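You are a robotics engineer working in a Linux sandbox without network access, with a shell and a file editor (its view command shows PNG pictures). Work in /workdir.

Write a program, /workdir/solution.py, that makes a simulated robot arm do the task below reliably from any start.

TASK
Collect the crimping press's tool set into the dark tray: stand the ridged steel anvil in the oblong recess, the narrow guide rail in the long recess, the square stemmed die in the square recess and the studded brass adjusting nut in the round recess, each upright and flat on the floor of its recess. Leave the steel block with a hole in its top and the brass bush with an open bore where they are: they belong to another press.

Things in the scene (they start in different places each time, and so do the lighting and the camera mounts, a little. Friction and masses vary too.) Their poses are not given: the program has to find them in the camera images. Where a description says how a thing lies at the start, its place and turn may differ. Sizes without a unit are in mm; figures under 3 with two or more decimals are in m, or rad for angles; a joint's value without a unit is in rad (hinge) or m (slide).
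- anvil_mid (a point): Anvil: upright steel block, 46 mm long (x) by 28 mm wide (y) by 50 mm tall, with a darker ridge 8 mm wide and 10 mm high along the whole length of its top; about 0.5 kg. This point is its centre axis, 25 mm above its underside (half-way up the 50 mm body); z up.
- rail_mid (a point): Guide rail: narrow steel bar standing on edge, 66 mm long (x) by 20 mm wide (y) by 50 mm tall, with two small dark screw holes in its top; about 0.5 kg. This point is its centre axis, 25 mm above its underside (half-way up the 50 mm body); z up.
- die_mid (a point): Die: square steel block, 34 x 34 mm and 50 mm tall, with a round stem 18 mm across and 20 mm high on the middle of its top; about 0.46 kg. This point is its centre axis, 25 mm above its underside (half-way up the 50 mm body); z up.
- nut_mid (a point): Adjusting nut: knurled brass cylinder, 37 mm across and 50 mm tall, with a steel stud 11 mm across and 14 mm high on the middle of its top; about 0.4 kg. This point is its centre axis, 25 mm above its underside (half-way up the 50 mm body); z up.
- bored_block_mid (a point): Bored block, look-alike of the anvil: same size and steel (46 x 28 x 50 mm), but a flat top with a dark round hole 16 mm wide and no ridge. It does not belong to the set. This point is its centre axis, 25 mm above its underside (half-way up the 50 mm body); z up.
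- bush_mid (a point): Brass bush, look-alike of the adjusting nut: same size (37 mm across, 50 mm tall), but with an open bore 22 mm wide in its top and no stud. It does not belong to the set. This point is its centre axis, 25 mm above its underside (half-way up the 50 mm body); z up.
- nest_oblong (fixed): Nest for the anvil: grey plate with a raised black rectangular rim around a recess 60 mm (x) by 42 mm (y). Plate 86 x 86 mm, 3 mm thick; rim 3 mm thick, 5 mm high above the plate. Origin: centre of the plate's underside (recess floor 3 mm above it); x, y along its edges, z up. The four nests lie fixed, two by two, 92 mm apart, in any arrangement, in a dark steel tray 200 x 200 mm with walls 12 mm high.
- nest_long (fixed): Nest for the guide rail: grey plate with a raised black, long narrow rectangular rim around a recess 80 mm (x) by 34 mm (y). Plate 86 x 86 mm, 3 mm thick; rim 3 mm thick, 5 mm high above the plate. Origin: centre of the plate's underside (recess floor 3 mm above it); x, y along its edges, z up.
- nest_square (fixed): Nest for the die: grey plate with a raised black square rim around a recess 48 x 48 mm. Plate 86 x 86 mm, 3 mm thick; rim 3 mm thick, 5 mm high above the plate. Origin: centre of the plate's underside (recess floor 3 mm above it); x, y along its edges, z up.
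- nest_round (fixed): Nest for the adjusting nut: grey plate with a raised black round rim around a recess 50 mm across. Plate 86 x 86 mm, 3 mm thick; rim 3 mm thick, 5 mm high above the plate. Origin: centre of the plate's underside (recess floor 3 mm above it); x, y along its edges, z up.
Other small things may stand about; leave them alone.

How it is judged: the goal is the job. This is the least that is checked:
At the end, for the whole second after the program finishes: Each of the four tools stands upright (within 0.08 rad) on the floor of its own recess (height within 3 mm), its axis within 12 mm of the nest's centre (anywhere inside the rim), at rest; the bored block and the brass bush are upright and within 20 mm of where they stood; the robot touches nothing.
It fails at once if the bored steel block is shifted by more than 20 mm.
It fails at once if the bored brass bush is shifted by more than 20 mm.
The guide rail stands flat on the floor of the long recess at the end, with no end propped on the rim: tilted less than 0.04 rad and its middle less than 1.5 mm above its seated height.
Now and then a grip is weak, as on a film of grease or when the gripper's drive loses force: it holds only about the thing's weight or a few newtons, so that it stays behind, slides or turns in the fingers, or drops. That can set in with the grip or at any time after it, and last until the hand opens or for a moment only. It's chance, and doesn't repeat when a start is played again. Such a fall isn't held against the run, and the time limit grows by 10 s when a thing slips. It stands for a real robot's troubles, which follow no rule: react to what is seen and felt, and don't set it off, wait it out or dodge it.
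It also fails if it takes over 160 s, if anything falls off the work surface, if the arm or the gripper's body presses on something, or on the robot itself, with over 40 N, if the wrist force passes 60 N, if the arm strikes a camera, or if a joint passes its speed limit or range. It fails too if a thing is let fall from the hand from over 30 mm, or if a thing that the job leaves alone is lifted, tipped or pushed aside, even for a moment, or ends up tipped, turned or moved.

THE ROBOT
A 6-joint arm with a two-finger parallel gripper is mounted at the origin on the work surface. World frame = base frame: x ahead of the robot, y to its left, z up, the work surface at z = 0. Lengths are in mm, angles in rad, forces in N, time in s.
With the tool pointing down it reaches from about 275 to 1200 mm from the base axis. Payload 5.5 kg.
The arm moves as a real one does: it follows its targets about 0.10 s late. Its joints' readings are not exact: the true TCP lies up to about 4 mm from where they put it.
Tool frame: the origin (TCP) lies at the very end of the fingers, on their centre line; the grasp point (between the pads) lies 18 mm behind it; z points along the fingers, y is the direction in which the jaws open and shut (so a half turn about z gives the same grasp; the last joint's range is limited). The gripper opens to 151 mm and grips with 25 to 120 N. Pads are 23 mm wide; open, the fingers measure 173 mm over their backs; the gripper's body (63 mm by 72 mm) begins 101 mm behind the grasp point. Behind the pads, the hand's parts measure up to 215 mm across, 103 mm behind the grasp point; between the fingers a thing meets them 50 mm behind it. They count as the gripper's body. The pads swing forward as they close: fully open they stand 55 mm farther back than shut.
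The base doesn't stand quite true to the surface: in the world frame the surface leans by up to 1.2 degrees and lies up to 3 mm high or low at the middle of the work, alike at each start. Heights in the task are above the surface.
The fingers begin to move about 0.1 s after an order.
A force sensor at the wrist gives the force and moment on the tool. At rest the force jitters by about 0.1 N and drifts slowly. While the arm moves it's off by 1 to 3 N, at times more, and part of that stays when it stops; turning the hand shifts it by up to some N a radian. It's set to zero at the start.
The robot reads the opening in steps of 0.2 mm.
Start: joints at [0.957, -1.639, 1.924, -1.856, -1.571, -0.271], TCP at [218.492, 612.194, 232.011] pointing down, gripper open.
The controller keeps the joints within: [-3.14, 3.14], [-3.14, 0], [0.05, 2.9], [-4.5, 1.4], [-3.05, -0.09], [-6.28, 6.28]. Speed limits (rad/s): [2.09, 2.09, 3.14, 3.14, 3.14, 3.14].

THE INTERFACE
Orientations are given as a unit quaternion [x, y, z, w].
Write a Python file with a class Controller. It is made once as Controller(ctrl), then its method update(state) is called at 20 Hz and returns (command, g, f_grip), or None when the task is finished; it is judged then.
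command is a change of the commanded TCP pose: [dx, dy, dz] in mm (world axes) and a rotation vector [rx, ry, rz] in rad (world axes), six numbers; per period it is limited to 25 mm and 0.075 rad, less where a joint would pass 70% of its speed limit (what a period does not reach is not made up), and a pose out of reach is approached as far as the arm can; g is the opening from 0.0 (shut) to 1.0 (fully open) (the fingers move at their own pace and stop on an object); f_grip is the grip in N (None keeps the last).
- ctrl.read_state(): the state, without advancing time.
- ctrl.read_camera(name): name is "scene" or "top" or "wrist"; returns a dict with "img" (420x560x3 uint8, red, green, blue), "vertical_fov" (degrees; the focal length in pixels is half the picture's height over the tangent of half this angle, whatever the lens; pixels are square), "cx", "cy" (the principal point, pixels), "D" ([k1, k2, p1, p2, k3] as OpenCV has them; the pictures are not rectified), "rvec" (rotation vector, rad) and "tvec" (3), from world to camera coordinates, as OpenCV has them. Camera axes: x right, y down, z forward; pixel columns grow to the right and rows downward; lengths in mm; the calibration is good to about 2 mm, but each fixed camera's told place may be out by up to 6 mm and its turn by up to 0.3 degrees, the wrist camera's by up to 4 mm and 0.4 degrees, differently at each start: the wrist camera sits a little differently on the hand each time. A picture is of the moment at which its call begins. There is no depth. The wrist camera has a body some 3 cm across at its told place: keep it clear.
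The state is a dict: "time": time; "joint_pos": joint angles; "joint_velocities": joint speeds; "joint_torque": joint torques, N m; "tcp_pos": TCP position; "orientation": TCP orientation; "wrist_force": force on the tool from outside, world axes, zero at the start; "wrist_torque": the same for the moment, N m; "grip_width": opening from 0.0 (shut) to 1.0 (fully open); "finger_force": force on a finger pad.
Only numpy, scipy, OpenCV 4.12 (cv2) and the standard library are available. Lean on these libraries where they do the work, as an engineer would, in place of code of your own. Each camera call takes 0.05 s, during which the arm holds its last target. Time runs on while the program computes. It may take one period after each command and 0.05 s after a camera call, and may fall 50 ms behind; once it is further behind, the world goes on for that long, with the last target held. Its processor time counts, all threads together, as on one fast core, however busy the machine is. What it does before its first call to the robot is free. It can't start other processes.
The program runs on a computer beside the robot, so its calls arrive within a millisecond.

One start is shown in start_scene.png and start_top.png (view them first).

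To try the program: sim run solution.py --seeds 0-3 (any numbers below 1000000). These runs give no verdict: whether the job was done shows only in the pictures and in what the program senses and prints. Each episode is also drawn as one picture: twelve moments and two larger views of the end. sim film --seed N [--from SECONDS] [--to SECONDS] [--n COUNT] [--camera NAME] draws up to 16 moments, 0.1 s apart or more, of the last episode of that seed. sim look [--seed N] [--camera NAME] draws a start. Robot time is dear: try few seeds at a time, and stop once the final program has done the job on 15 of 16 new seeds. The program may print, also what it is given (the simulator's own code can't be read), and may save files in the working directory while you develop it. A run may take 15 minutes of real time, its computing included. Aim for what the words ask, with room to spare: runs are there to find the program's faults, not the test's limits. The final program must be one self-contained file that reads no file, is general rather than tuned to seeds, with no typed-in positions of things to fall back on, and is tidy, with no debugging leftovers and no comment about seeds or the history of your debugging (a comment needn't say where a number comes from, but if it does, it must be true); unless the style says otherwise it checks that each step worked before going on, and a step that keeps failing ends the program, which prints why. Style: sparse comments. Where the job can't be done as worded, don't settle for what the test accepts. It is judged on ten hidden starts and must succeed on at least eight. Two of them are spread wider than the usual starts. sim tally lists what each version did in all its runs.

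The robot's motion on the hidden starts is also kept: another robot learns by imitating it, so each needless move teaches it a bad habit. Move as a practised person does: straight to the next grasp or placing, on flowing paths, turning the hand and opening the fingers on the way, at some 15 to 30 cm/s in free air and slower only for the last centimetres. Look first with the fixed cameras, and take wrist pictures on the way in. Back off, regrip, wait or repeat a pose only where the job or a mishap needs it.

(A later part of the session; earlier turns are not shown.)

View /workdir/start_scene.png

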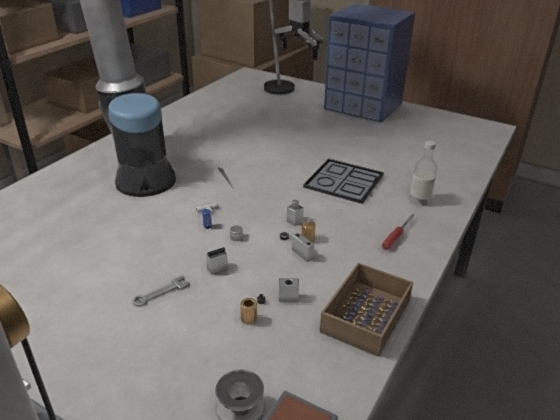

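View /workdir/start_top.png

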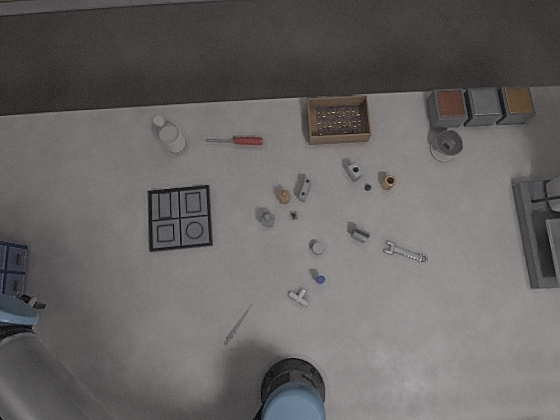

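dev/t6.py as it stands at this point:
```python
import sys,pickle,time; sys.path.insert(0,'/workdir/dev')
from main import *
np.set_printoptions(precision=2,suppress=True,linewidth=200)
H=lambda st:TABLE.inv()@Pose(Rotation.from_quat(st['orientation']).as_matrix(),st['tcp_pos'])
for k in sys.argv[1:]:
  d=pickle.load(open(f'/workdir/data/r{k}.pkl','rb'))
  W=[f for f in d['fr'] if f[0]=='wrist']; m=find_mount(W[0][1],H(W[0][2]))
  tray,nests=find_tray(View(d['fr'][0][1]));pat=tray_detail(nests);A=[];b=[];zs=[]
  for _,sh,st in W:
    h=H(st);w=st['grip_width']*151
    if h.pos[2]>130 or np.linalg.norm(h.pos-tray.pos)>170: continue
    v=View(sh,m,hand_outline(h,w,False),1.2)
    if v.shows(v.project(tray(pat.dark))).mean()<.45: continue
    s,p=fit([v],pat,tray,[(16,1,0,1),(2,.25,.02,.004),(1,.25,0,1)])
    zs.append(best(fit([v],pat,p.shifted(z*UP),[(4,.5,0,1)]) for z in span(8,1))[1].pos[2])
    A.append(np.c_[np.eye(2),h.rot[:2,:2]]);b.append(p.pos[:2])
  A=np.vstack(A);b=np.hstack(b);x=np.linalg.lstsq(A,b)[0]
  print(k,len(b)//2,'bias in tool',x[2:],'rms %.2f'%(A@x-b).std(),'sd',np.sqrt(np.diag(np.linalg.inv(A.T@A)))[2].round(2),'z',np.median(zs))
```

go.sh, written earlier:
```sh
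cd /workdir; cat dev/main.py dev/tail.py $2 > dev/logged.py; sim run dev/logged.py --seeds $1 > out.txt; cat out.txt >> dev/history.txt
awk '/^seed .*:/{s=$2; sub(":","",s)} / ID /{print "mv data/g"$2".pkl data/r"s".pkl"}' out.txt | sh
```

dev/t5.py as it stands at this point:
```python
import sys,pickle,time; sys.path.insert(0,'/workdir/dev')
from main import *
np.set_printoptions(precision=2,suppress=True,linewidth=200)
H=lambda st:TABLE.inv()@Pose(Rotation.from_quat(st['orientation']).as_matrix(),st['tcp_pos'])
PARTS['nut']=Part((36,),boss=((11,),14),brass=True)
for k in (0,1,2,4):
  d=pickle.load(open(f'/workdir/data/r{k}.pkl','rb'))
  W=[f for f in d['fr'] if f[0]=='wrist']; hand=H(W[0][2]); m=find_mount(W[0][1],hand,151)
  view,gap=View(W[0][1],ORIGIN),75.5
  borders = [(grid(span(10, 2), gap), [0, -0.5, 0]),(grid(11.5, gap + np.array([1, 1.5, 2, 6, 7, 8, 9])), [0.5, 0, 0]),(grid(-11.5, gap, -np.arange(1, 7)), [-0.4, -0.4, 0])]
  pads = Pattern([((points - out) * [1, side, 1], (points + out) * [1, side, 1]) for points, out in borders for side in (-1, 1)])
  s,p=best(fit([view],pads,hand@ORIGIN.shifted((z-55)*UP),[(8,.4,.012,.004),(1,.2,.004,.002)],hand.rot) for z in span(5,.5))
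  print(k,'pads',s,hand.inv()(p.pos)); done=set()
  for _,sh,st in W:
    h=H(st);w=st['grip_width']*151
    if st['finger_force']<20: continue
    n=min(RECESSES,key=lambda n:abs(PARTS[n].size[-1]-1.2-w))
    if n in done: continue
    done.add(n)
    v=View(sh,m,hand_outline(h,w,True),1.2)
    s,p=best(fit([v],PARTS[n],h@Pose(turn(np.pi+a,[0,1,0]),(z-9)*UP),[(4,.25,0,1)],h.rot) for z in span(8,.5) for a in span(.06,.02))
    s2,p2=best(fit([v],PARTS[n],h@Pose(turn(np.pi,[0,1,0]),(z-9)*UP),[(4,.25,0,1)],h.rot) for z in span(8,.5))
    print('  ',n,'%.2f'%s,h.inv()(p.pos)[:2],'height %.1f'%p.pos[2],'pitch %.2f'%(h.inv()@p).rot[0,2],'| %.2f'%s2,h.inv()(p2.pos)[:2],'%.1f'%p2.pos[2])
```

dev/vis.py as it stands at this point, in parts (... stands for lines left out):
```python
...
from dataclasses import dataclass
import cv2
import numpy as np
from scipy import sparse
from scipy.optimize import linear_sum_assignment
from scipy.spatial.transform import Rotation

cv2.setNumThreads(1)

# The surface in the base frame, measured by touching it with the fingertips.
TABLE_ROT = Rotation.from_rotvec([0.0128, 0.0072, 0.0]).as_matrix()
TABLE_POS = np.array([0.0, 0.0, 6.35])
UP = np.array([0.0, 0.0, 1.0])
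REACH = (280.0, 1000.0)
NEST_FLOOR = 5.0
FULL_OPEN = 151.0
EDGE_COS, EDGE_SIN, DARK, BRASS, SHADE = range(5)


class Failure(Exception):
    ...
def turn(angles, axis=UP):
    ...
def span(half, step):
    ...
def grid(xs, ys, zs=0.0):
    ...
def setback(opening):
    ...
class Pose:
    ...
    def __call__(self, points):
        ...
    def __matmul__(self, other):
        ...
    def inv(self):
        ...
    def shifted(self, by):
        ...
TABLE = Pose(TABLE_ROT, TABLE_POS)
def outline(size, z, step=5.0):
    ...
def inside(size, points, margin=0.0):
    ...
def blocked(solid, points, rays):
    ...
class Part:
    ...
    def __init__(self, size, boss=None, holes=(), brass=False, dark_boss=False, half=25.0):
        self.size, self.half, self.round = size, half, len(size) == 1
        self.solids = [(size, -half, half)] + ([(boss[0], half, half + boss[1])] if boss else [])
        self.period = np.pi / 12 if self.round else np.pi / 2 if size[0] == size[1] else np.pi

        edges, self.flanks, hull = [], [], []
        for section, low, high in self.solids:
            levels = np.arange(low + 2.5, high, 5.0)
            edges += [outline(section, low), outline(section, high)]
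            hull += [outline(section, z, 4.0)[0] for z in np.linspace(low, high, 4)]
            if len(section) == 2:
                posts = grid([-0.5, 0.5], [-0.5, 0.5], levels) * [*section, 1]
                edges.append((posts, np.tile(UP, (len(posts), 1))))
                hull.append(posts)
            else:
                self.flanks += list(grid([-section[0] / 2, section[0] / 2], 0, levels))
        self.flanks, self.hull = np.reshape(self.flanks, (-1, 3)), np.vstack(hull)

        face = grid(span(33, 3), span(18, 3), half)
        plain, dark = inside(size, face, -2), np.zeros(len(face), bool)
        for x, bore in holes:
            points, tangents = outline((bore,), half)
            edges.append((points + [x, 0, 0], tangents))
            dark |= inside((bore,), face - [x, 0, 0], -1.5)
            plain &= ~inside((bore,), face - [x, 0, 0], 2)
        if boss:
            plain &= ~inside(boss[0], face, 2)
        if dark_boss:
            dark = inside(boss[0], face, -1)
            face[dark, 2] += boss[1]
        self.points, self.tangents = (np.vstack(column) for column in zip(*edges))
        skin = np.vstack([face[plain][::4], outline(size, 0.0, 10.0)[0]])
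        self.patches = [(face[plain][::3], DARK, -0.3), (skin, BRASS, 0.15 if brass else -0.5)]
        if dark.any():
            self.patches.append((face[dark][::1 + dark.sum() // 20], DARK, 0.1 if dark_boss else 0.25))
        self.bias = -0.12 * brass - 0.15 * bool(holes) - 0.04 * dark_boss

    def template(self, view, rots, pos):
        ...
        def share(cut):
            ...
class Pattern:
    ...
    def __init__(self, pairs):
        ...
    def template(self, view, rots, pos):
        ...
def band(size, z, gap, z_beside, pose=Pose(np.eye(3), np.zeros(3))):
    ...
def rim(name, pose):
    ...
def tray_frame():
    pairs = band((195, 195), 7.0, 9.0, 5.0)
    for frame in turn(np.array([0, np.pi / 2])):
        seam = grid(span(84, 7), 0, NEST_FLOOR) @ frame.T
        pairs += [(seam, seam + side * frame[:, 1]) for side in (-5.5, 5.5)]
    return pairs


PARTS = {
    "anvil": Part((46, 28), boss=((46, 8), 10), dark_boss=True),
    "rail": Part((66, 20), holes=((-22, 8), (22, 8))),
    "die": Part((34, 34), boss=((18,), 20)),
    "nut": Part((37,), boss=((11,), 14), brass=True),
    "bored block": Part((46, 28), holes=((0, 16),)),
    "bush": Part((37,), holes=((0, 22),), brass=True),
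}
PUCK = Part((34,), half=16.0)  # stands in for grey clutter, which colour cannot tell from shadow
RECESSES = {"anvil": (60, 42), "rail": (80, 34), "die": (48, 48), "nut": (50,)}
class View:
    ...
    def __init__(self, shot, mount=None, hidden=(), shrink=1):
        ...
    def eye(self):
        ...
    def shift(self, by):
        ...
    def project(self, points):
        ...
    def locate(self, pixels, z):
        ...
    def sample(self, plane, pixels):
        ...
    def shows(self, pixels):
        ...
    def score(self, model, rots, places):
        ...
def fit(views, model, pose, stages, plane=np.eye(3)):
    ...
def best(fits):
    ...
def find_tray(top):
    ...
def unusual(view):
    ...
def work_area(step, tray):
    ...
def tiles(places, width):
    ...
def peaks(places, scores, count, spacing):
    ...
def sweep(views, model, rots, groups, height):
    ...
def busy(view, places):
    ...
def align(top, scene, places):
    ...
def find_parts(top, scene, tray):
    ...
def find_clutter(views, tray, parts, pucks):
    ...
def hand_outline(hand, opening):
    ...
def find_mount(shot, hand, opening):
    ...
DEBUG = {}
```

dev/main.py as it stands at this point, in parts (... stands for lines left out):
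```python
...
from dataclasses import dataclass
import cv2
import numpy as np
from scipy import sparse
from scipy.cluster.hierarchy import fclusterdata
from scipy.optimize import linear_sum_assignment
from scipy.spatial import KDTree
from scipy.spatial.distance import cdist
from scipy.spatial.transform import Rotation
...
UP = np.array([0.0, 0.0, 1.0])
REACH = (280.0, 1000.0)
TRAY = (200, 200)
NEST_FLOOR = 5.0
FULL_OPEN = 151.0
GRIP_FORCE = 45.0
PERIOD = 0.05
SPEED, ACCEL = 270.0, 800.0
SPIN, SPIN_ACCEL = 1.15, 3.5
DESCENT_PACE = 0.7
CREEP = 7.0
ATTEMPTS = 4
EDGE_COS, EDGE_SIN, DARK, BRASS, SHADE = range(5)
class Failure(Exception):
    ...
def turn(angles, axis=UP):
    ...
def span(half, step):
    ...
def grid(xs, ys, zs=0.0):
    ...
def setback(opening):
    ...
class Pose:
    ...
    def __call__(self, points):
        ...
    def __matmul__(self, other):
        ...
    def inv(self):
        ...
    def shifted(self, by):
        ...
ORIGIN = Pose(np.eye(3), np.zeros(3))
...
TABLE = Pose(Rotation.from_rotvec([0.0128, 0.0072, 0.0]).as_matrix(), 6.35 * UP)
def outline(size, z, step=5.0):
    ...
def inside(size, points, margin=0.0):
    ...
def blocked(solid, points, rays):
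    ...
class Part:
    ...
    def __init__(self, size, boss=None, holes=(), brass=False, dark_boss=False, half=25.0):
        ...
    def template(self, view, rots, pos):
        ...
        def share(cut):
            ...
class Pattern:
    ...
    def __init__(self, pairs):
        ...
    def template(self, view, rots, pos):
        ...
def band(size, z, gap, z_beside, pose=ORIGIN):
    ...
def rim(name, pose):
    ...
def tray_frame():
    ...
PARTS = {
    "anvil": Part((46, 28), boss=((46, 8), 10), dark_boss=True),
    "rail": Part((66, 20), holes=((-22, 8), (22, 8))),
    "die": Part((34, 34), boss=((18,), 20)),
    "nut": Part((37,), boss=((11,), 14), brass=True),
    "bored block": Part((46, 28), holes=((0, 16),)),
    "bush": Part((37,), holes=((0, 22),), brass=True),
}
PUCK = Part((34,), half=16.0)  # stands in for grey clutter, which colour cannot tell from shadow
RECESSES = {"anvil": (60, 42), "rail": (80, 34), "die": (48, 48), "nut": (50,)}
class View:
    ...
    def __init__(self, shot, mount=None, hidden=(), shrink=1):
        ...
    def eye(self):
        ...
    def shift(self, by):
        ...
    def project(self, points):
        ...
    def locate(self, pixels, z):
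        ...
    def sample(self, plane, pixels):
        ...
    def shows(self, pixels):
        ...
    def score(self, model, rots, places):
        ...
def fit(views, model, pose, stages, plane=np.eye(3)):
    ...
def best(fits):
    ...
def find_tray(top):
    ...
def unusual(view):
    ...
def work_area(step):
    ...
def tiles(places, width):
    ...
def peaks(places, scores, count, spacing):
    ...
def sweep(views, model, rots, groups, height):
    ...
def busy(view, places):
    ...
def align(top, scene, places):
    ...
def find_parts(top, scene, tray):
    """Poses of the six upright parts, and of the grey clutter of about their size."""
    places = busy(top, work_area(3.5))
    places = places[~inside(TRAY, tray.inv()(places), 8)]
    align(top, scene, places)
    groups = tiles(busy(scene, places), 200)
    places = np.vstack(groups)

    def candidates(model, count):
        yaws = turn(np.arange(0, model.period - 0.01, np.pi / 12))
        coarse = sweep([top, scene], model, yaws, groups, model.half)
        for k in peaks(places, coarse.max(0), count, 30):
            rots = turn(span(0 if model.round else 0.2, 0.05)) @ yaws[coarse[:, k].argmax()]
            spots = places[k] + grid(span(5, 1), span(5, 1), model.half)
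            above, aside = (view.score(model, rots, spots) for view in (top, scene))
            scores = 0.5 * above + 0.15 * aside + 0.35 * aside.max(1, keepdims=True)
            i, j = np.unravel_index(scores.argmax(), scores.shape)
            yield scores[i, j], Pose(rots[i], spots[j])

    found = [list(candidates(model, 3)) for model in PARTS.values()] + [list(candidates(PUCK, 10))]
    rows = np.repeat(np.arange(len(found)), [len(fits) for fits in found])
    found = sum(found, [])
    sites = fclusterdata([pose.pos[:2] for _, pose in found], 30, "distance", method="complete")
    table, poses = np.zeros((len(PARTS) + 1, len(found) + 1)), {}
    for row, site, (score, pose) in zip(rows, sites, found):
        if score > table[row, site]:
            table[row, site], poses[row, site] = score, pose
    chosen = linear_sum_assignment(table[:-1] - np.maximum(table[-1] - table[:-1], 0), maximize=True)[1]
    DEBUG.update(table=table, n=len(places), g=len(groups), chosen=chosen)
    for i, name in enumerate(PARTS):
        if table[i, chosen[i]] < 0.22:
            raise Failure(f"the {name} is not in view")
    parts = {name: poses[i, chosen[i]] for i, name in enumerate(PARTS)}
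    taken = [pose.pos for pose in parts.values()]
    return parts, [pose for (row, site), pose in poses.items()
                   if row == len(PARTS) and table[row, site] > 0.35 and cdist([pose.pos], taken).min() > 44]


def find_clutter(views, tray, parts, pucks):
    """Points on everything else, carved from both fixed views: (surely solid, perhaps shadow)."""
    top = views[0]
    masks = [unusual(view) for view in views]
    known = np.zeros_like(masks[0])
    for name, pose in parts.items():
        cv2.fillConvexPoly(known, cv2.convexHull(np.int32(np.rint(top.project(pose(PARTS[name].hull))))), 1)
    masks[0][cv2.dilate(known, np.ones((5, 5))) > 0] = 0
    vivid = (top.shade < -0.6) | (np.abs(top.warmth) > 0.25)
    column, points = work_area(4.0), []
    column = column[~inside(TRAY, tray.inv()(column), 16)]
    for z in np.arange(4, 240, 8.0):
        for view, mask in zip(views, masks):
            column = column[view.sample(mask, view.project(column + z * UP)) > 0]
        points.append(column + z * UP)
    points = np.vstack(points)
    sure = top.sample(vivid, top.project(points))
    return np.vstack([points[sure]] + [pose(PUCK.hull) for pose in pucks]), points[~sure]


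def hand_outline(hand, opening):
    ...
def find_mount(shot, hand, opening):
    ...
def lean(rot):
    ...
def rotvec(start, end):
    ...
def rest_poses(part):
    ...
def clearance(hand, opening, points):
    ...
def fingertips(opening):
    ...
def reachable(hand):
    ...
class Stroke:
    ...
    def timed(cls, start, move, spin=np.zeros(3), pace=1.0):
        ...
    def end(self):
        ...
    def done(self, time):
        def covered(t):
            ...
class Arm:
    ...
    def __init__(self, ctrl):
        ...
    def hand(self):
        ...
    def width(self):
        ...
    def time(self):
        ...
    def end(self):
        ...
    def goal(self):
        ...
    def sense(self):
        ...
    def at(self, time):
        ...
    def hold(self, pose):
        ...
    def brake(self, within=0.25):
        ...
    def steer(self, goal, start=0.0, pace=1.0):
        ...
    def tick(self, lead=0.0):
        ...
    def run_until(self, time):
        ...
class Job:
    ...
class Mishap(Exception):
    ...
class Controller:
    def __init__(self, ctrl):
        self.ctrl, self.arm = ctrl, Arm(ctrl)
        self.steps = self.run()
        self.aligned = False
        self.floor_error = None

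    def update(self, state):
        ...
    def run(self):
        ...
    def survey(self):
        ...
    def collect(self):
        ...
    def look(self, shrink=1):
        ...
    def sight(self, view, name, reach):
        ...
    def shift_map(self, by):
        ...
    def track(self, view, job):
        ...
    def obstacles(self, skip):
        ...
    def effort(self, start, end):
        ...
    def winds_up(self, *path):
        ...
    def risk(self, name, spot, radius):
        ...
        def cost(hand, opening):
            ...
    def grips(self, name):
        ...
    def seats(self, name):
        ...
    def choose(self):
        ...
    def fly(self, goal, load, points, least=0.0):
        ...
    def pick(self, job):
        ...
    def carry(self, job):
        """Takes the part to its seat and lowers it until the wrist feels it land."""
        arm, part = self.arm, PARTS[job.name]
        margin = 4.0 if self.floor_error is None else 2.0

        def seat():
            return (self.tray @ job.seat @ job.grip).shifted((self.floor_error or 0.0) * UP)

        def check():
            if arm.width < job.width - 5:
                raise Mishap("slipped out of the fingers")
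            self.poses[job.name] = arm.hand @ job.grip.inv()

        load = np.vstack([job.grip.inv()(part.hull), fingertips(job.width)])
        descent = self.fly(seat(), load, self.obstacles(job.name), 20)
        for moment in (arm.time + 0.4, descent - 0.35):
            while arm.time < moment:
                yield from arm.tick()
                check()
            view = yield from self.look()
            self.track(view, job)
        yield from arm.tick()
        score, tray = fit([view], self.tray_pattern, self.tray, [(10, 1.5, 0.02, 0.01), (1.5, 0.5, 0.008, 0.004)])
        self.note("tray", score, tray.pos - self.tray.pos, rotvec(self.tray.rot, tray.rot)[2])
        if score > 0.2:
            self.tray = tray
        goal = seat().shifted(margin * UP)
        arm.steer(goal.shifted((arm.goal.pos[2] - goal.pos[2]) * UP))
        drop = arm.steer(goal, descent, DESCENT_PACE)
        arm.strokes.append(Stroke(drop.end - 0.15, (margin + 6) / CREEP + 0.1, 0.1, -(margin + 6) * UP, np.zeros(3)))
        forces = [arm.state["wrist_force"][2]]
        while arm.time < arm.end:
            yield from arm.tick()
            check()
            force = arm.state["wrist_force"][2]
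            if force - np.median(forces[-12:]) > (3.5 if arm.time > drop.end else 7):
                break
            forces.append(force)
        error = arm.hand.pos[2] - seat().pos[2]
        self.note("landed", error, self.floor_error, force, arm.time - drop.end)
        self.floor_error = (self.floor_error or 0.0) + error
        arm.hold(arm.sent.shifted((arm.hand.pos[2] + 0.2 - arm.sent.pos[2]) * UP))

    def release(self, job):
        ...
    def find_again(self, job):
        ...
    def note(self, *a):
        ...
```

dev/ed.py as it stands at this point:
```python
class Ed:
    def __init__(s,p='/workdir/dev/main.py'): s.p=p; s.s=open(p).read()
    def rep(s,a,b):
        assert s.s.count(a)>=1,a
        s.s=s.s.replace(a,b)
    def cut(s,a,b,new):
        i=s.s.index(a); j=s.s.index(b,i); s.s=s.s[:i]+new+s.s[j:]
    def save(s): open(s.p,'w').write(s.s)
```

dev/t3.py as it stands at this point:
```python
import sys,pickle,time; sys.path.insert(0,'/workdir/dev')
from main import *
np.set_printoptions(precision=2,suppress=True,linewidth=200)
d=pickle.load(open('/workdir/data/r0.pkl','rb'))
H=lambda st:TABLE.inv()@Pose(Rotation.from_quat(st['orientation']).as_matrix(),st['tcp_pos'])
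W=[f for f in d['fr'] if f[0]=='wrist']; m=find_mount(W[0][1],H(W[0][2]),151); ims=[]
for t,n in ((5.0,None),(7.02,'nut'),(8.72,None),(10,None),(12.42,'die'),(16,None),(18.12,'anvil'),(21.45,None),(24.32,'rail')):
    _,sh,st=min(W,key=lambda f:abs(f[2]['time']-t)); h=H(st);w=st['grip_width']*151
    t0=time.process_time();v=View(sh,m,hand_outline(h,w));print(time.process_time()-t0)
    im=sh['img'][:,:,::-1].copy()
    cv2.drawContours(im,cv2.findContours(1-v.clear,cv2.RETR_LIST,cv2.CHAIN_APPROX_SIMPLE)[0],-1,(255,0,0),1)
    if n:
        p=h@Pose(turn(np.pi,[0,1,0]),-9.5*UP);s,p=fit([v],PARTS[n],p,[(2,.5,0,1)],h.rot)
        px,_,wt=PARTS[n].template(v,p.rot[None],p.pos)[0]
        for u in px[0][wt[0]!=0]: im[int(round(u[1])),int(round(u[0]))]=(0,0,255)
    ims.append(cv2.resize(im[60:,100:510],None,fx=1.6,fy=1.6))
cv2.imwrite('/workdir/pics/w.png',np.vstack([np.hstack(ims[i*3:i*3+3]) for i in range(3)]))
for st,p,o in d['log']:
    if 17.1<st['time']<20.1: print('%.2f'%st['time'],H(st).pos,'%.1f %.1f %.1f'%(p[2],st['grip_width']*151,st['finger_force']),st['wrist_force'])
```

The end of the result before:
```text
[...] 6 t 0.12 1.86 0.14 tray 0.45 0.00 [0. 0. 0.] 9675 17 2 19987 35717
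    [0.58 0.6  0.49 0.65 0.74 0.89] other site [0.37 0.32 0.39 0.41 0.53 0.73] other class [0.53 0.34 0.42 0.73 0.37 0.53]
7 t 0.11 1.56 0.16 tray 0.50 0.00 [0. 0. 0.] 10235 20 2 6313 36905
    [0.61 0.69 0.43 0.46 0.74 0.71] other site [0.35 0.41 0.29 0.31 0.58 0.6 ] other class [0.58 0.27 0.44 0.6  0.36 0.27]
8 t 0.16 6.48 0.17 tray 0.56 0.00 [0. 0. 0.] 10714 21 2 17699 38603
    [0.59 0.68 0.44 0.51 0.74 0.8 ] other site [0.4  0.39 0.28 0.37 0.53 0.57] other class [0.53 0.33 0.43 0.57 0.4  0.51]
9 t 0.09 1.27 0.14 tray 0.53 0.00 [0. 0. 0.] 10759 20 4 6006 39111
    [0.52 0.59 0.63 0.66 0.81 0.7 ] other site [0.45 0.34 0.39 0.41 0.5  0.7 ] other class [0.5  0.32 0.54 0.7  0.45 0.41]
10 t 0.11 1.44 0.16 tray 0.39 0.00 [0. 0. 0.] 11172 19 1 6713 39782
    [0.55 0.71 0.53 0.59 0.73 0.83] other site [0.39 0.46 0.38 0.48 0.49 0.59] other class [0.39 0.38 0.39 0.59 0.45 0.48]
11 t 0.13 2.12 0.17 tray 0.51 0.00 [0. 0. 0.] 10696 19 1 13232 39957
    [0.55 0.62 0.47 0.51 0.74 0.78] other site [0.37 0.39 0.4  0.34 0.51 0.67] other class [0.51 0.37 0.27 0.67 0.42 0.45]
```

```bash
cd /workdir; PYTHONPATH=dev python3 - <<'E'
from ed import Ed
e=Ed()
e.rep("OPEN_TIPS = 61.0","OPEN_TIPS = 56.5")
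e.rep("np.arange(-2, 11, 0.75)","span(5, 0.7)")
e.rep("Part((36,)","Part((37,)")
e.rep("            levels = np.arange(low","            section = np.subtract(section, 1.6 if len(section) == 1 and low < 0 else 0.8)  # rounded edges\n            levels = np.arange(low")
e.rep("work_area(3.5)","work_area(4.0)")
e.rep("REACH = (280.0, 1000.0)","REACH = (280.0, 960.0)")
e.rep("3.5 if self.floor_error is None else 2.0","3.0")
e.rep("(self.floor_error or 0.0)","self.floor_error"); e.rep("self.floor_error = None","self.floor_error = 0.0")
e.rep("self.floor_error = self.floor_error + error","self.floor_error += error / 2")
e.save()
e=Ed('dev/t5.py'); e.cut("PARTS['nut']=","for k",""); e.save()
E
export OPENBLAS_NUM_THREADS=1; python3 dev/t6.py 0 1 2; python3 dev/t5.py; sh dev/go.sh 3,5,6,7; cat out.txt
```

```text
0 4 bias in tool [ 5.23 -6.05] rms 5.85 sd 0.71 z -1.0
1 18 bias in tool [-0.19 -0.6 ] rms 0.56 sd 0.32 z -1.0
2 18 bias in tool [-0.   -0.12] rms 0.48 sd 0.26 z -1.0
1 pads 0.564924418926239 [ -2.7  -2.1 -57.5]
   nut 0.73 [-2.87 -0.  ] height 20.1 pitch -0.02 | 0.73 [-2.85  0.05] 20.6
   die 0.66 [-1.12  0.63] height 23.3 pitch 0.00 | 0.66 [-1.12  0.63] 23.3
[(0.75, 22, 13), (0.76, 22, 11), (0.8, 22, 12)]
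   rail 0.81 [-0.62  0.  ] height 25.1 pitch -0.04 | 0.81 [-4.    0.63] 20.1
   anvil 0.73 [0. 0.] height 25.1 pitch 0.00 | 0.73 [0. 0.] 25.1
2 pads 0.4647121727466583 [ -4.3   1.5 -56.5]
   anvil 0.78 [-1.72 -0.47] height 22.5 pitch 0.00 | 0.78 [-1.72 -0.47] 22.5
   die 0.65 [-4.    0.12] height 18.4 pitch -0.04 | 0.60 [-3.5   0.13] 21.9
[(0.74, 22, 13), (0.75, 21.5, 12), (0.79, 22, 12)]
   rail 0.80 [-0.6   0.05] height 23.6 pitch 0.00 | 0.80 [-0.6   0.05] 23.6
   nut 0.74 [-2.88  0.12] height 19.6 pitch 0.04 | 0.74 [-0.6   0.05] 21.6
4 pads 0.48953503370285034 [ -0.4   0.4 -53.5]
   anvil 0.74 [-0.62  0.  ] height 23.6 pitch 0.00 | 0.74 [-0.62  0.  ] 23.6
[(0.73, 22, 11), (0.73, 22, 13), (0.78, 22, 12)]
   rail 0.78 [-2.87  0.  ] height 21.3 pitch 0.00 | 0.78 [-2.87  0.  ] 21.3
   die 0.69 [-0.62  0.62] height 20.4 pitch -0.02 | 0.68 [-1.12  0.63] 20.4
   nut 0.64 [-2.87  0.  ] height 20.2 pitch 0.02 | 0.64 [-2.38  0.  ] 19.7
seed 3: ran (27.72 s, 1.17 s of it while the program computed)
  peaks (forces smoothed over 0.04 s; joint_speed as a share of its limit): {'wrist_N': 9.29, 'joint_speed': 0.49}
  printed:
    1.52 plan die 2.92 34 54 [ 0.    0.   -9.84] 34.26
    3.62 sight die 0.61 0.74 92.07 [-2.16  5.64  0.  ] -0.03
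    5.07 closed 33.17 29.00 [ 0.41 -0.17  2.43]
    5.22 held 0.67 [ 2.25 -0.    0.  ]
    6.22 tray 0.51 0.76 [ 5. -2.  0.] -8.00
    7.17 landed 0.04 0.00 7.81 0.25
    7.57 seated 0.72 [-0.83  0.05  0.  ] [ 0.    0.   -0.03]
    7.57 tray 0.45 0.57 [-1.5   0.25  0.  ] -4.00
    7.72 plan nut 1.89 37 57 [  0.     0.   -10.19] 17.52
    9.62 sight nut 0.63 0.84 27.94 [ 5.5  -1.38  0.  ] 0.00
    10.52 closed 34.86 28.43 [-0.14 -0.12  1.09]
    10.67 held 0.66 [0. 0. 0.]
    12.47 tray 0.49 0.80 [1. 0. 0.] 0.00
    13.37 landed -0.09 0.02 2.25 0.24
    13.77 seated 0.69 [0. 0. 0.] [0. 0. 0.]
    13.77 tray 0.44 0.55 [-1.75 -0.5   0.  ] 0.00
    13.87 plan anvil 2.13 28 48 [ 0.    0.   -9.25] 17.73
    15.87 sight anvil 0.78 0.93 24.53 [ 2.75 -6.88  0.  ] -0.08
    16.87 closed 27.26 29.22 [ 0.24 -0.05  1.91]
    17.02 held 0.75 [1. 0. 0.]
    18.12 tray 0.44 0.39 [2.67 0.67 0.  ] 4.00
    19.12 landed 0.10 -0.02 5.84 0.22
    19.52 seated 0.74 [-0.53 -0.47  0.  ] [ 0.    0.   -0.02]
    19.52 tray 0.46 0.50 [-1.   0.5  0. ] -4.00
    19.57 plan rail 2.54 20 40 [ 0.    0.   -8.63] 52.27
    21.37 sight rail 0.74 1.00 38.43 [ 1.38 -2.75  0.  ] 0.00
    22.57 closed 19.02 29.56 [0.03 0.12 5.15]
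    22.72 held 0.78 [0. 0. 0.]
    24.52 tray 0.32 0.38 [ 1. -1.  0.] 0.00
    25.62 landed 0.25 0.03 5.64 0.21
    26.02 seated 0.80 [-0.03 -0.5   0.  ] [ 0.    0.   -0.02]
    26.02 tray 0.46 0.68 [-1.  0.  0.] 4.00
    All four tools are seated.
    ID 53688
seed 5: ran (27.26 s, 1.16 s of it while the program computed)
  peaks (forces smoothed over 0.04 s; joint_speed as a share of its limit): {'wrist_N': 15.56, 'joint_speed': 0.47}
  printed:
    1.51 plan nut 2.96 37 57 [  0.     0.   -10.19] 18.52
    3.86 sight nut 0.06 0.93 86.34 [-8.04 20.5   0.  ] 0.00
    4.01 sight nut 0.68 1.00 80.65 [5.68 1.04 0.  ] 0.00
    5.06 closed 34.86 27.91 [-0.15 -0.15  2.64]
    5.21 held 0.61 [-0.19  0.46 -0.  ]
    6.01 tray 0.52 0.28 [-3. -1.  0.] 4.00
    6.76 landed 0.10 0.00 8.65 0.24
    7.16 seated 0.64 [ 0.09 -0.49  0.  ] [0. 0. 0.]
    7.16 tray 0.48 0.73 [-0.5  0.5  0. ] 0.00
    7.31 plan rail 2.24 20 40 [ 0.    0.   -8.63] 36.71
    9.16 sight rail 0.74 0.80 28.86 [ 0.17 -1.92  0.  ] 0.00
    9.96 closed 19.02 28.71 [ 0.71 -0.4   0.37]
    10.11 held 0.73 [-0.5 -0.   0. ]
    11.91 tray 0.21 0.82 [-0.25 -2.5   0.  ] -4.00
    13.06 landed -0.19 0.05 8.91 0.27
    13.46 seated 0.76 [ 0.09 -0.49  0.  ] [0. 0. 0.]
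    13.46 tray 0.31 0.70 [0.  3.5 0. ] 4.00
    13.56 plan anvil 2.61 28 48 [ 0.    0.   -9.25] 40.00
    15.21 sight anvil 0.73 1.00 35.10 [-2.75  0.    0.  ] 0.05
    16.46 closed 27.26 28.86 [ 0.79 -0.31  1.73]
    16.61 held 0.84 [-0.5  0.   0. ]
    18.06 tray 0.21 0.73 [ 0.75 -1.25  0.  ] 0.00
    18.46 track 0.84 0.67 0.68 -1.50 -0.00
    19.16 landed 1.99 -0.05 14.17 0.09
    19.56 seated 0.75 [0. 0. 0.] [0. 0. 0.]
    19.56 tray 0.24 0.43 [-0.25  1.    0.  ] 0.00
    19.61 plan die 2.24 34 54 [ 0.    0.   -9.84] 26.74
    21.26 sight die 0.74 0.93 35.11 [-0.5  -0.88  0.  ] -0.03
    22.41 closed 33.38 28.96 [ 0.3  -0.89  3.71]
    22.56 held 0.62 [0. 0. 0.]
    24.36 tray 0.19 0.22 [0. 0. 0.] 0.00
    25.06 landed -0.79 0.95 7.70 0.31
    25.46 seated 0.70 [-0.35 -0.91  0.  ] [0.   0.   0.02]
    25.46 tray 0.31 0.49 [0. 0. 0.] -4.00
    All four tools are seated.
    ID 478022
seed 6: ran (28.26 s, 1.16 s of it while the program computed)
  peaks (forces smoothed over 0.04 s; joint_speed as a share of its limit): {'wrist_N': 12.36, 'joint_speed': 0.48}
  printed:
    1.51 plan die 3.61 34 54 [ 0.    0.   -9.84] 31.49
    4.36 sight die 0.64 1.00 83.79 [1.82 1.04 0.  ] -0.16
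    5.61 closed 33.17 29.20 [-0.01 -0.74  3.  ]
    5.76 held 0.64 [-0.5 -1.5  0. ]
    6.81 tray 0.42 0.47 [3.75 0.75 0.  ] -4.00
    7.81 landed 0.14 0.00 3.89 0.22
    8.21 seated 0.77 [0.46 0.38 0.  ] [0. 0. 0.]
    8.21 tray 0.34 0.59 [-0.25  0.5   0.  ] 0.00
    8.36 plan nut 1.77 37 57 [  0.     0.   -10.19] 31.23
    9.56 sight nut 0.55 0.98 36.08 [0.71 1.04 0.  ] 0.00
    10.81 closed 34.86 28.20 [-0.14 -0.07  3.14]
    10.96 held 0.63 [-0.35 -0.35  0.  ]
    12.36 tray 0.44 0.39 [ 0.5 -1.5  0. ] -4.00
    13.36 landed 0.11 0.07 10.18 0.26
    13.76 seated 0.69 [-0.46 -0.38  0.  ] [0. 0. 0.]
    13.76 tray 0.48 0.70 [-1.    0.75  0.  ] 0.00
    13.86 plan rail 2.77 20 40 [ 0.    0.   -8.63] 62.58
    15.46 sight rail 0.31 0.81 42.16 [ 0.29 -3.96  0.  ] -0.02
    15.61 sight rail 0.49 0.88 41.17 [ 0.   -4.12  0.  ] -0.03
    16.46 closed 19.02 29.07 [ 0.29 -0.25  3.16]
    16.61 held 0.76 [ 0.5  0.  -0. ]
    18.16 tray 0.36 0.42 [ 1.33 -0.83  0.  ] 4.00
    19.41 landed 0.01 0.12 6.92 0.21
    19.81 seated 0.85 [0. 0. 0.] [0. 0. 0.]
    19.81 tray 0.51 0.67 [-1.   1.5  0. ] -4.00
    19.86 plan anvil 3.29 28 48 [ 0.    0.   -9.25] 58.44
    21.76 sight anvil 0.69 1.00 37.03 [ 0.5  -0.75  0.  ] -0.02
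    23.01 closed 27.26 28.64 [-0.65 -0.11  2.88]
    23.16 held 0.78 [ 0.5  0.  -0. ]
    24.96 tray 0.38 0.58 [ 1. -1.  0.] 4.00
    26.11 landed -0.05 0.13 4.31 0.25
    26.51 seated 0.70 [-0.5  -0.05  0.  ] [0. 0. 0.]
    26.51 tray 0.48 0.51 [-1.75  1.    0.  ] -4.00
    All four tools are seated.
    ID 241830
seed 7: ran (31.47 s, 1.17 s of it while the program computed)
  peaks (forces smoothed over 0.04 s; joint_speed as a share of its limit): {'wrist_N': 10.92, 'joint_speed': 0.43}
  printed:
    1.52 plan rail 3.37 20 40 [ 0.    0.   -8.63] 41.79
    3.72 sight rail 0.71 1.00 91.55 [2.57 2.57 0.  ] -0.04
    4.87 closed 19.02 28.82 [0.6  0.07 2.93]
    5.02 held 0.76 [2.25 0.   0.  ]
    5.42 track 0.76 0.18 0.71 16.75 0.03
    5.4 s: the rail shifted in the fingers.
    5.92 track 0.71 0.72 0.76 3.50 -0.00
    5.9 s: the rail shifted in the fingers.
    6.07 track 0.71 0.47 0.73 -4.75 -0.05
    6.1 s: the rail shifted in the fingers.
    6.62 tray 0.34 0.74 [3.25 0.75 0.  ] -8.00
    8.77 landed -6.05 0.00 2.80 1.43
    8.92 tray 0.45 0.56 [-2.   -0.25  0.  ] -8.00
    8.92 miss [ 2.46  0.47 -6.22] [-0.   -0.    0.01]
    9.32 seated 0.77 [5.31 0.7  0.  ] [0.   0.   0.02]
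    9.32 tray 0.47 0.61 [0.   0.75 0.  ] -8.00
    9.47 plan die 2.29 34 54 [ 0.    0.   -9.84] 25.69
    10.77 sight die 0.67 1.00 35.07 [-1.12  1.88  0.  ] -0.03
    12.07 closed 33.38 28.60 [ 0.17 -0.17  2.61]
    12.22 held 0.71 [ 0. -3.  0.]
    13.72 tray 0.45 0.52 [2.25 0.25 0.  ] 4.00
    14.87 landed -0.25 0.00 8.79 0.25
    15.27 seated 0.72 [-0.49 -0.11  0.  ] [0.   0.   0.02]
    15.27 tray 0.45 0.43 [-3.   0.5  0. ] -8.00
    15.37 plan anvil 3.24 28 48 [ 0.    0.   -9.25] 61.30
    17.17 sight anvil 0.64 1.00 38.43 [ 1.38 -1.38  0.  ] -0.11
    18.42 closed 27.26 29.17 [ 0.06 -0.36  3.25]
    18.57 held 0.77 [2.25 0.   0.  ]
    20.17 tray 0.44 0.45 [ 3. -2.  0.] 8.00
    21.37 landed 0.14 -0.12 8.33 0.22
    21.77 seated 0.80 [ 0.11 -0.49  0.  ] [ 0.    0.   -0.03]
    21.77 tray 0.51 0.70 [-2.5  0.   0. ] -4.00
    21.82 plan nut 3.16 37 57 [  0.     0.   -10.19] 27.34
    24.32 sight nut 0.58 0.94 35.20 [ 0.   -3.38  0.  ] 0.00
    25.42 closed 34.86 27.93 [ 0.29 -0.72  1.53]
    25.57 held 0.65 [ 0.35 -0.35  0.  ]
    28.17 tray 0.43 0.37 [1.5  1.75 0.  ] 0.00
    29.32 landed -0.23 -0.05 9.33 0.28
    29.72 seated 0.69 [ 0.58 -0.09  0.  ] [0. 0. 0.]
    29.72 tray 0.51 0.64 [-2.5 -0.5  0. ] 0.00
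    All four tools are seated.
    ID 401418
seed 3 drawn, picture: /workdir/pics/film_24_3.png
seed 5 drawn, picture: /workdir/pics/film_24_5.png
seed 6 drawn, picture: /workdir/pics/film_24_6.png
seed 7 drawn, picture: /workdir/pics/film_24_7.png
4 run
```

```bash
cd /workdir; cat > dev/show.py <<'E'
import sys,pickle; sys.path.insert(0,'/workdir/dev')
from main import *
np.set_printoptions(precision=1,suppress=True,linewidth=200)
H=lambda st:TABLE.inv()@Pose(Rotation.from_quat(st['orientation']).as_matrix(),st['tcp_pos'])
d=pickle.load(open(f'/workdir/data/r{sys.argv[1]}.pkl','rb'));a,b=map(float,sys.argv[2:4])
if len(sys.argv)>4:
  for st,p,o in d['log']:
    if a<st['time']<b: print('%.2f'%st['time'],H(st).pos,'%.1f w %.1f f %.1f'%(p[2],st['grip_width']*151,st['finger_force']),st['wrist_force'])
I=[cv2.putText(f[1]['img'][:,:,::-1].copy(),'%.2f'%f[2]['time'],(5,20),0,.7,(0,0,255),2) for f in d['fr'] if a<f[2]['time']<b][:12]
while len(I)%3: I.append(I[0]*0)
cv2.imwrite('/workdir/pics/w.png',np.vstack([np.hstack(I[i:i+3]) for i in range(0,len(I),3)]))
E
python3 dev/show.py 7 4.8 6.6 log
```

View /workdir/pics/w.png

```text
4.82 [569.   49.4  16.4] 16.4 w 19.0 f 27.0 [-1.1  0.1  3. ]
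4.87 [569.2  49.3  16.5] 17.5 w 19.0 f 28.8 [0.6 0.1 2.9]
4.92 [569.2  49.3  16.6] 24.2 w 19.0 f 28.2 [ 1.1 -0.3 -0.9]
5.02 [568.5  49.5  17.1] 32.1 w 19.0 f 27.2 [-0.2 -0.8 -5.8]
5.07 [568.   49.5  19.8] 41.2 w 19.0 f 26.9 [-0.8  0.4 -7.4]
5.12 [568.   49.6  25.4] 49.4 w 18.8 f 27.0 [-0.3  0.4 -6. ]
5.17 [568.1  49.8  33. ] 55.1 w 18.4 f 27.1 [ 0.2 -2.2 -6.6]
5.22 [567.9  50.5  41.1] 57.8 w 18.0 f 33.5 [ 0.5 -2.7 -4.1]
5.27 [567.6  52.6  48.6] 58.4 w 18.0 f 33.5 [ 1.6 -2.6 -2.6]
5.32 [566.2  57.1  53.9] 58.4 w 18.0 f 33.5 [ 1.1 -6.6 -3.4]
5.42 [560.   73.3  57.7] 60.0 w 18.0 f 33.6 [ 1.3 -5.3 -5.4]
5.47 [556.3  83.4  58.1] 67.4 w 14.6 f 77.6 [ 2.7 -3.  -5.5]
5.57 [547.3 105.9  59.4] 72.4 w 14.6 f 77.6 [-0.7  3.2 -9.1]
5.62 [544.7 111.4  62.2] 75.1 w 14.6 f 77.6 [-1.5  1.5 -7.8]
5.67 [543.5 115.3  67. ] 75.6 w 14.6 f 77.6 [-0.3  0.7 -5.6]
5.72 [542.9 117.8  71.3] 75.6 w 14.6 f 77.7 [-0.6  0.6 -4.2]
5.77 [542.8 119.   73.9] 75.6 w 14.6 f 77.7 [-0.9  0.4 -3.6]
5.82 [542.5 119.5  74.9] 75.6 w 14.6 f 77.7 [-0.6 -0.  -4.6]
5.92 [542.3 119.7  75.2] 77.4 w 14.6 f 77.7 [-0.2  0.  -5.4]
5.97 [542.2 119.8  75.2] 84.4 w 14.6 f 77.7 [ 0.  -0.5 -6.2]
6.07 [541.8 120.5  76.7] 90.5 w 14.6 f 77.7 [ 1.  -2.2 -8. ]
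6.12 [540.7 122.6  79.5] 91.7 w 14.6 f 77.7 [ 0.3 -3.  -8.3]
6.22 [538.8 129.3  88.2] 91.4 w 14.6 f 77.7 [ 0.4 -1.1 -3.7]
6.27 [537.7 132.8  90.1] 91.0 w 14.6 f 77.7 [ 0.3 -1.6 -3.4]
6.32 [535.8 138.2  90.9] 90.6 w 14.6 f 77.7 [ 0.7 -2.9 -4.1]
6.37 [533.  145.5  90.9] 90.1 w 14.6 f 77.7 [ 1.1 -2.3 -5.1]
6.42 [529.4 155.1  90.6] 89.6 w 14.6 f 77.7 [ 0.7 -2.3 -4.8]
6.47 [525.2 166.3  90.1] 88.8 w 14.6 f 77.7 [ 0.5  0.1 -5. ]
6.52 [520.7 178.7  89.6] 88.1 w 14.6 f 77.7 [ 0.  -3.4 -5.3]
```

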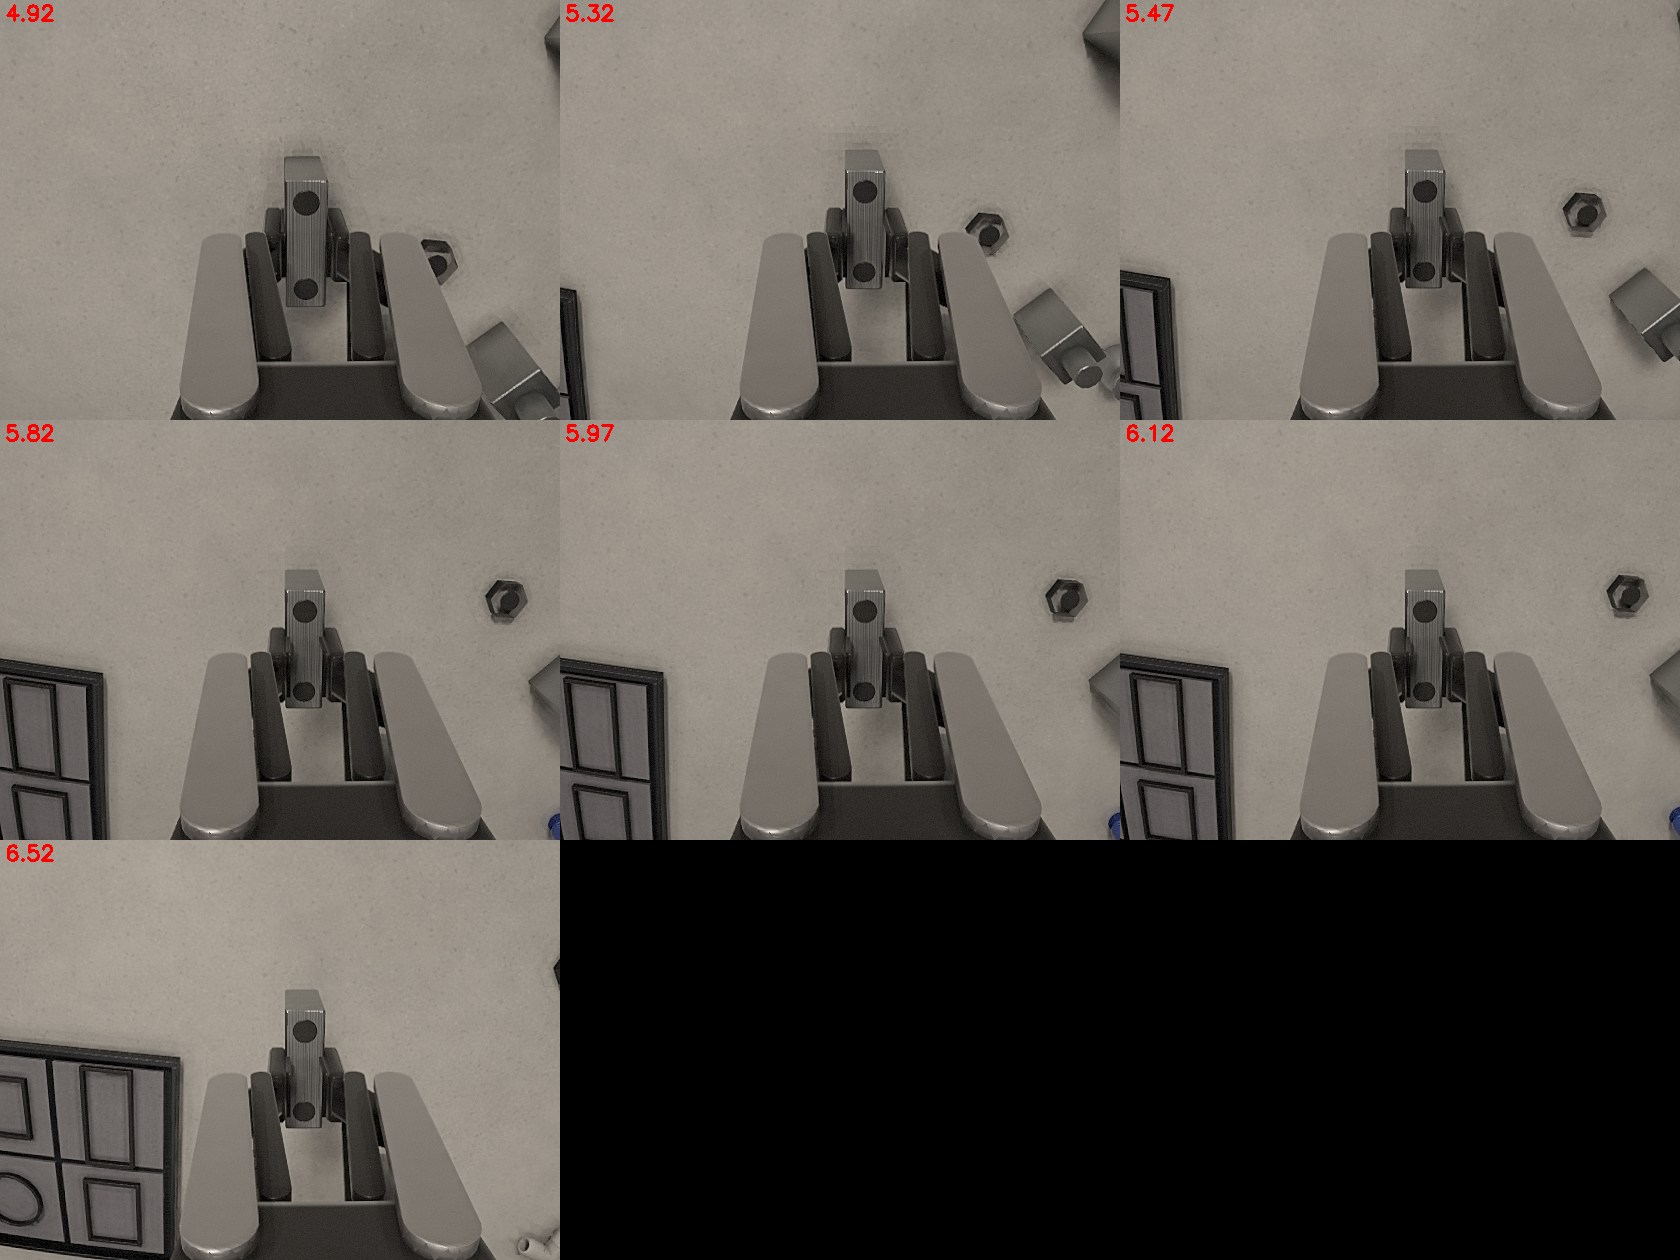

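```bash
cd /workdir; python3 dev/show.py 5 17.6 19.3 log;  python3 dev/show.py 7 7.2 9.4 log
```

View /workdir/pics/w.png

```text
17.61 [499.2 -26.8 106.4] 106.8 w 27.3 f 27.9 [-1.3 -0.3 -4.9]
17.66 [499.4 -13.2 106.3] 106.8 w 27.3 f 27.9 [-1.3 -1.1 -5.7]
17.71 [499.7   0.5 106.3] 106.8 w 27.3 f 27.9 [ 0.1 -3.6 -7.1]
17.81 [500.2  27.2 106.3] 106.8 w 27.3 f 28.0 [-1.4 -3.4 -6.4]
17.86 [500.6  39.3 106.3] 106.8 w 27.3 f 27.9 [-0.5 -3.6 -6.4]
17.91 [500.9  53.5 106.3] 106.8 w 27.3 f 27.9 [ 0.5 -1.  -5.4]
17.96 [501.2  67.6 106.3] 106.8 w 27.3 f 27.9 [-0.2 -3.7 -6.8]
18.06 [501.7  94.6 106.3] 106.8 w 27.3 f 27.9 [ 0.8 -3.8 -4.5]
18.11 [502.  106.7 106.3] 106.8 w 27.3 f 27.8 [ 1.3 -0.2 -4.3]
18.16 [502.4 121.1 106.3] 106.8 w 27.3 f 27.8 [-0.9 -2.8 -3.5]
18.26 [503.6 147.6 106.4] 106.8 w 27.3 f 27.7 [-1.  -3.  -5.2]
18.31 [504.1 159.6 106.3] 106.1 w 27.3 f 27.7 [-2.  -0.7 -5.6]
18.36 [504.7 173.8 106.3] 102.2 w 27.3 f 27.7 [-0.9 -1.8 -4.2]
18.46 [505.3 201.  105.8] 97.0 w 27.3 f 27.7 [ 1.  -3.9 -2.8]
18.51 [505.8 213.3 104.2] 85.8 w 27.3 f 27.7 [ 2.3 -3.9 -4.2]
18.56 [506.4 227.7 100.6] 71.6 w 27.3 f 27.8 [ 2.1 -2.2 -3.3]
18.66 [506.4 253.7  88.1] 62.2 w 27.3 f 27.3 [-0.9 -2.3 -4.5]
18.71 [507.1 263.7  80.7] 48.2 w 27.3 f 27.4 [ 2.4  2.2 -3.4]
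18.76 [507.3 272.8  70.9] 36.4 w 27.3 f 27.3 [ 0.9  1.8 -3.2]
18.86 [506.4 282.1  51.4] 30.9 w 27.0 f 28.3 [-2.1  2.  -5.6]
18.91 [506.8 283.6  44. ] 27.5 w 27.0 f 28.4 [ 0.4  1.6 -4.4]
18.96 [506.8 284.1  36.6] 25.6 w 27.0 f 28.4 [ 0.7  1.2 -7.2]
19.01 [506.5 284.2  31. ] 24.7 w 27.0 f 28.4 [-0.2  0.5 -7.3]
19.06 [506.4 284.2  27.5] 24.2 w 27.0 f 28.4 [ 0.1  0.2 -6.5]
19.11 [506.5 284.2  25.4] 23.6 w 27.0 f 28.4 [ 0.5 -0.2 -6.2]
19.16 [506.9 284.3  24.7] 24.9 w 27.0 f 31.1 [-3.9 -0.9 14.2]
19.21 [507.7 284.5  24.7] 24.9 w 27.0 f 31.2 [-2.8 -1.1 14.9]
19.26 [507.8 284.5  24.9] 24.9 w 27.0 f 29.1 [1.9 0.3 0.3]
7.22 [466.3 333.1  70.7] 58.7 w 14.6 f 77.7 [-1.7  1.2 -5.2]
7.27 [465.9 334.6  66.2] 57.4 w 14.6 f 77.7 [ 0.6  1.  -4.5]
7.32 [465.5 335.2  61.8] 56.8 w 14.6 f 77.7 [ 0.   0.7 -6.2]
7.37 [465.2 335.3  58.8] 56.3 w 14.6 f 77.7 [-0.1  0.4 -6.9]
7.42 [465.1 335.3  57.2] 55.7 w 14.6 f 77.7 [-0.7 -0.2 -6.1]
7.47 [465.3 335.4  56.3] 55.2 w 14.6 f 77.7 [ 0.1 -0.3 -5.6]
7.52 [465.4 335.4  55.7] 54.6 w 14.6 f 77.7 [-0.2 -0.  -5.1]
7.57 [465.4 335.4  55.2] 54.1 w 14.6 f 77.7 [-0.1 -0.2 -5. ]
7.62 [465.4 335.4  54.6] 53.5 w 14.6 f 77.7 [ 0.   0.1 -5.2]
7.67 [465.5 335.4  54.1] 53.0 w 14.6 f 77.7 [-0.   0.3 -5.3]
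7.72 [465.5 335.4  53.6] 52.4 w 14.6 f 77.7 [ 0.1 -0.1 -5.3]
7.77 [465.5 335.4  53. ] 51.9 w 14.6 f 77.7 [ 0.  -0.1 -5.2]
7.82 [465.5 335.4  52.5] 51.3 w 14.6 f 77.7 [ 0.2  0.2 -5.3]
7.87 [465.5 335.4  51.9] 50.8 w 14.6 f 77.7 [ 0.2  0.2 -5. ]
7.92 [465.5 335.4  51.4] 50.2 w 14.6 f 77.7 [-0.2 -0.1 -5.1]
7.97 [465.5 335.4  50.9] 49.7 w 14.6 f 77.7 [-0.2 -0.1 -4.8]
8.02 [465.5 335.4  50.3] 49.1 w 14.6 f 77.7 [-0.2 -0.2 -4.9]
8.07 [465.5 335.4  49.7] 48.6 w 14.6 f 77.7 [-0.2 -0.1 -5.2]
8.12 [465.5 335.4  49.2] 48.0 w 14.6 f 77.7 [-0.3  0.  -5.4]
8.17 [465.5 335.4  48.6] 47.5 w 14.6 f 77.7 [-0.5 -0.1 -5.7]
8.22 [465.5 335.4  48.1] 46.9 w 14.6 f 77.7 [-0.1 -0.2 -5.4]
8.27 [465.5 335.4  47.5] 46.4 w 14.6 f 77.7 [-0.1 -0.4 -5.3]
8.32 [465.5 335.4  47. ] 45.8 w 14.6 f 77.7 [-0.4 -0.3 -5.6]
8.37 [465.5 335.4  46.4] 45.3 w 14.6 f 77.7 [ 0.1 -0.4 -5.9]
8.42 [465.5 335.4  45.9] 44.7 w 14.6 f 77.7 [-0.2  0.2 -5.3]
8.47 [465.5 335.4  45.3] 44.2 w 14.6 f 77.7 [-0.   0.1 -5.4]
8.52 [465.5 335.4  44.8] 43.6 w 14.6 f 77.7 [-0.2 -0.1 -5.1]
8.57 [465.5 335.4  44.2] 43.1 w 14.6 f 77.7 [-0.1 -0.1 -5.1]
8.62 [465.5 335.4  43.7] 42.5 w 14.6 f 77.7 [-0.2 -0.1 -4.9]
8.67 [465.5 335.4  43.2] 42.0 w 14.6 f 77.7 [-0.  -0.2 -5.1]
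8.72 [465.5 335.4  42.6] 41.4 w 14.6 f 77.7 [-0.1 -0.3 -5.6]
8.77 [465.7 335.4  42.2] 42.4 w 14.6 f 78.8 [-0.8 -2.1  2.8]
8.82 [466.  335.5  42. ] 42.4 w 14.6 f 79.5 [-1.5 -1.8  7.2]
8.92 [465.9 335.6  42.3] 42.4 w 14.6 f 78.5 [-0.7 -0.1 -0.2]
8.97 [465.9 335.6  42.3] 42.4 w 14.6 f 78.4 [-0.4  0.3 -0.9]
9.02 [465.9 335.6  42.3] 42.4 w 14.6 f 78.4 [-0.4  0.5 -0.9]
9.07 [465.7 335.5  42.1] 42.8 w 20.9 f 0.0 [-0.7 -0.3 -1.3]
9.12 [465.8 335.5  42.3] 45.1 w 28.9 f 0.0 [ 0.1 -0.2 -0.4]
9.17 [465.9 335.5  42.6] 54.1 w 36.6 f 0.0 [ 0.3 -0.1 -1.2]
9.22 [465.8 335.5  43.8] 67.0 w 38.0 f 0.0 [ 0.4 -0.3 -3.5]
9.32 [465.9 335.5  52.2] 74.7 w 38.0 f 0.0 [ 0.9 -0.3 -2.1]
9.37 [465.5 335.4  58.4] 79.7 w 38.0 f 0.0 [-0.6 -0.7 -1.6]
```

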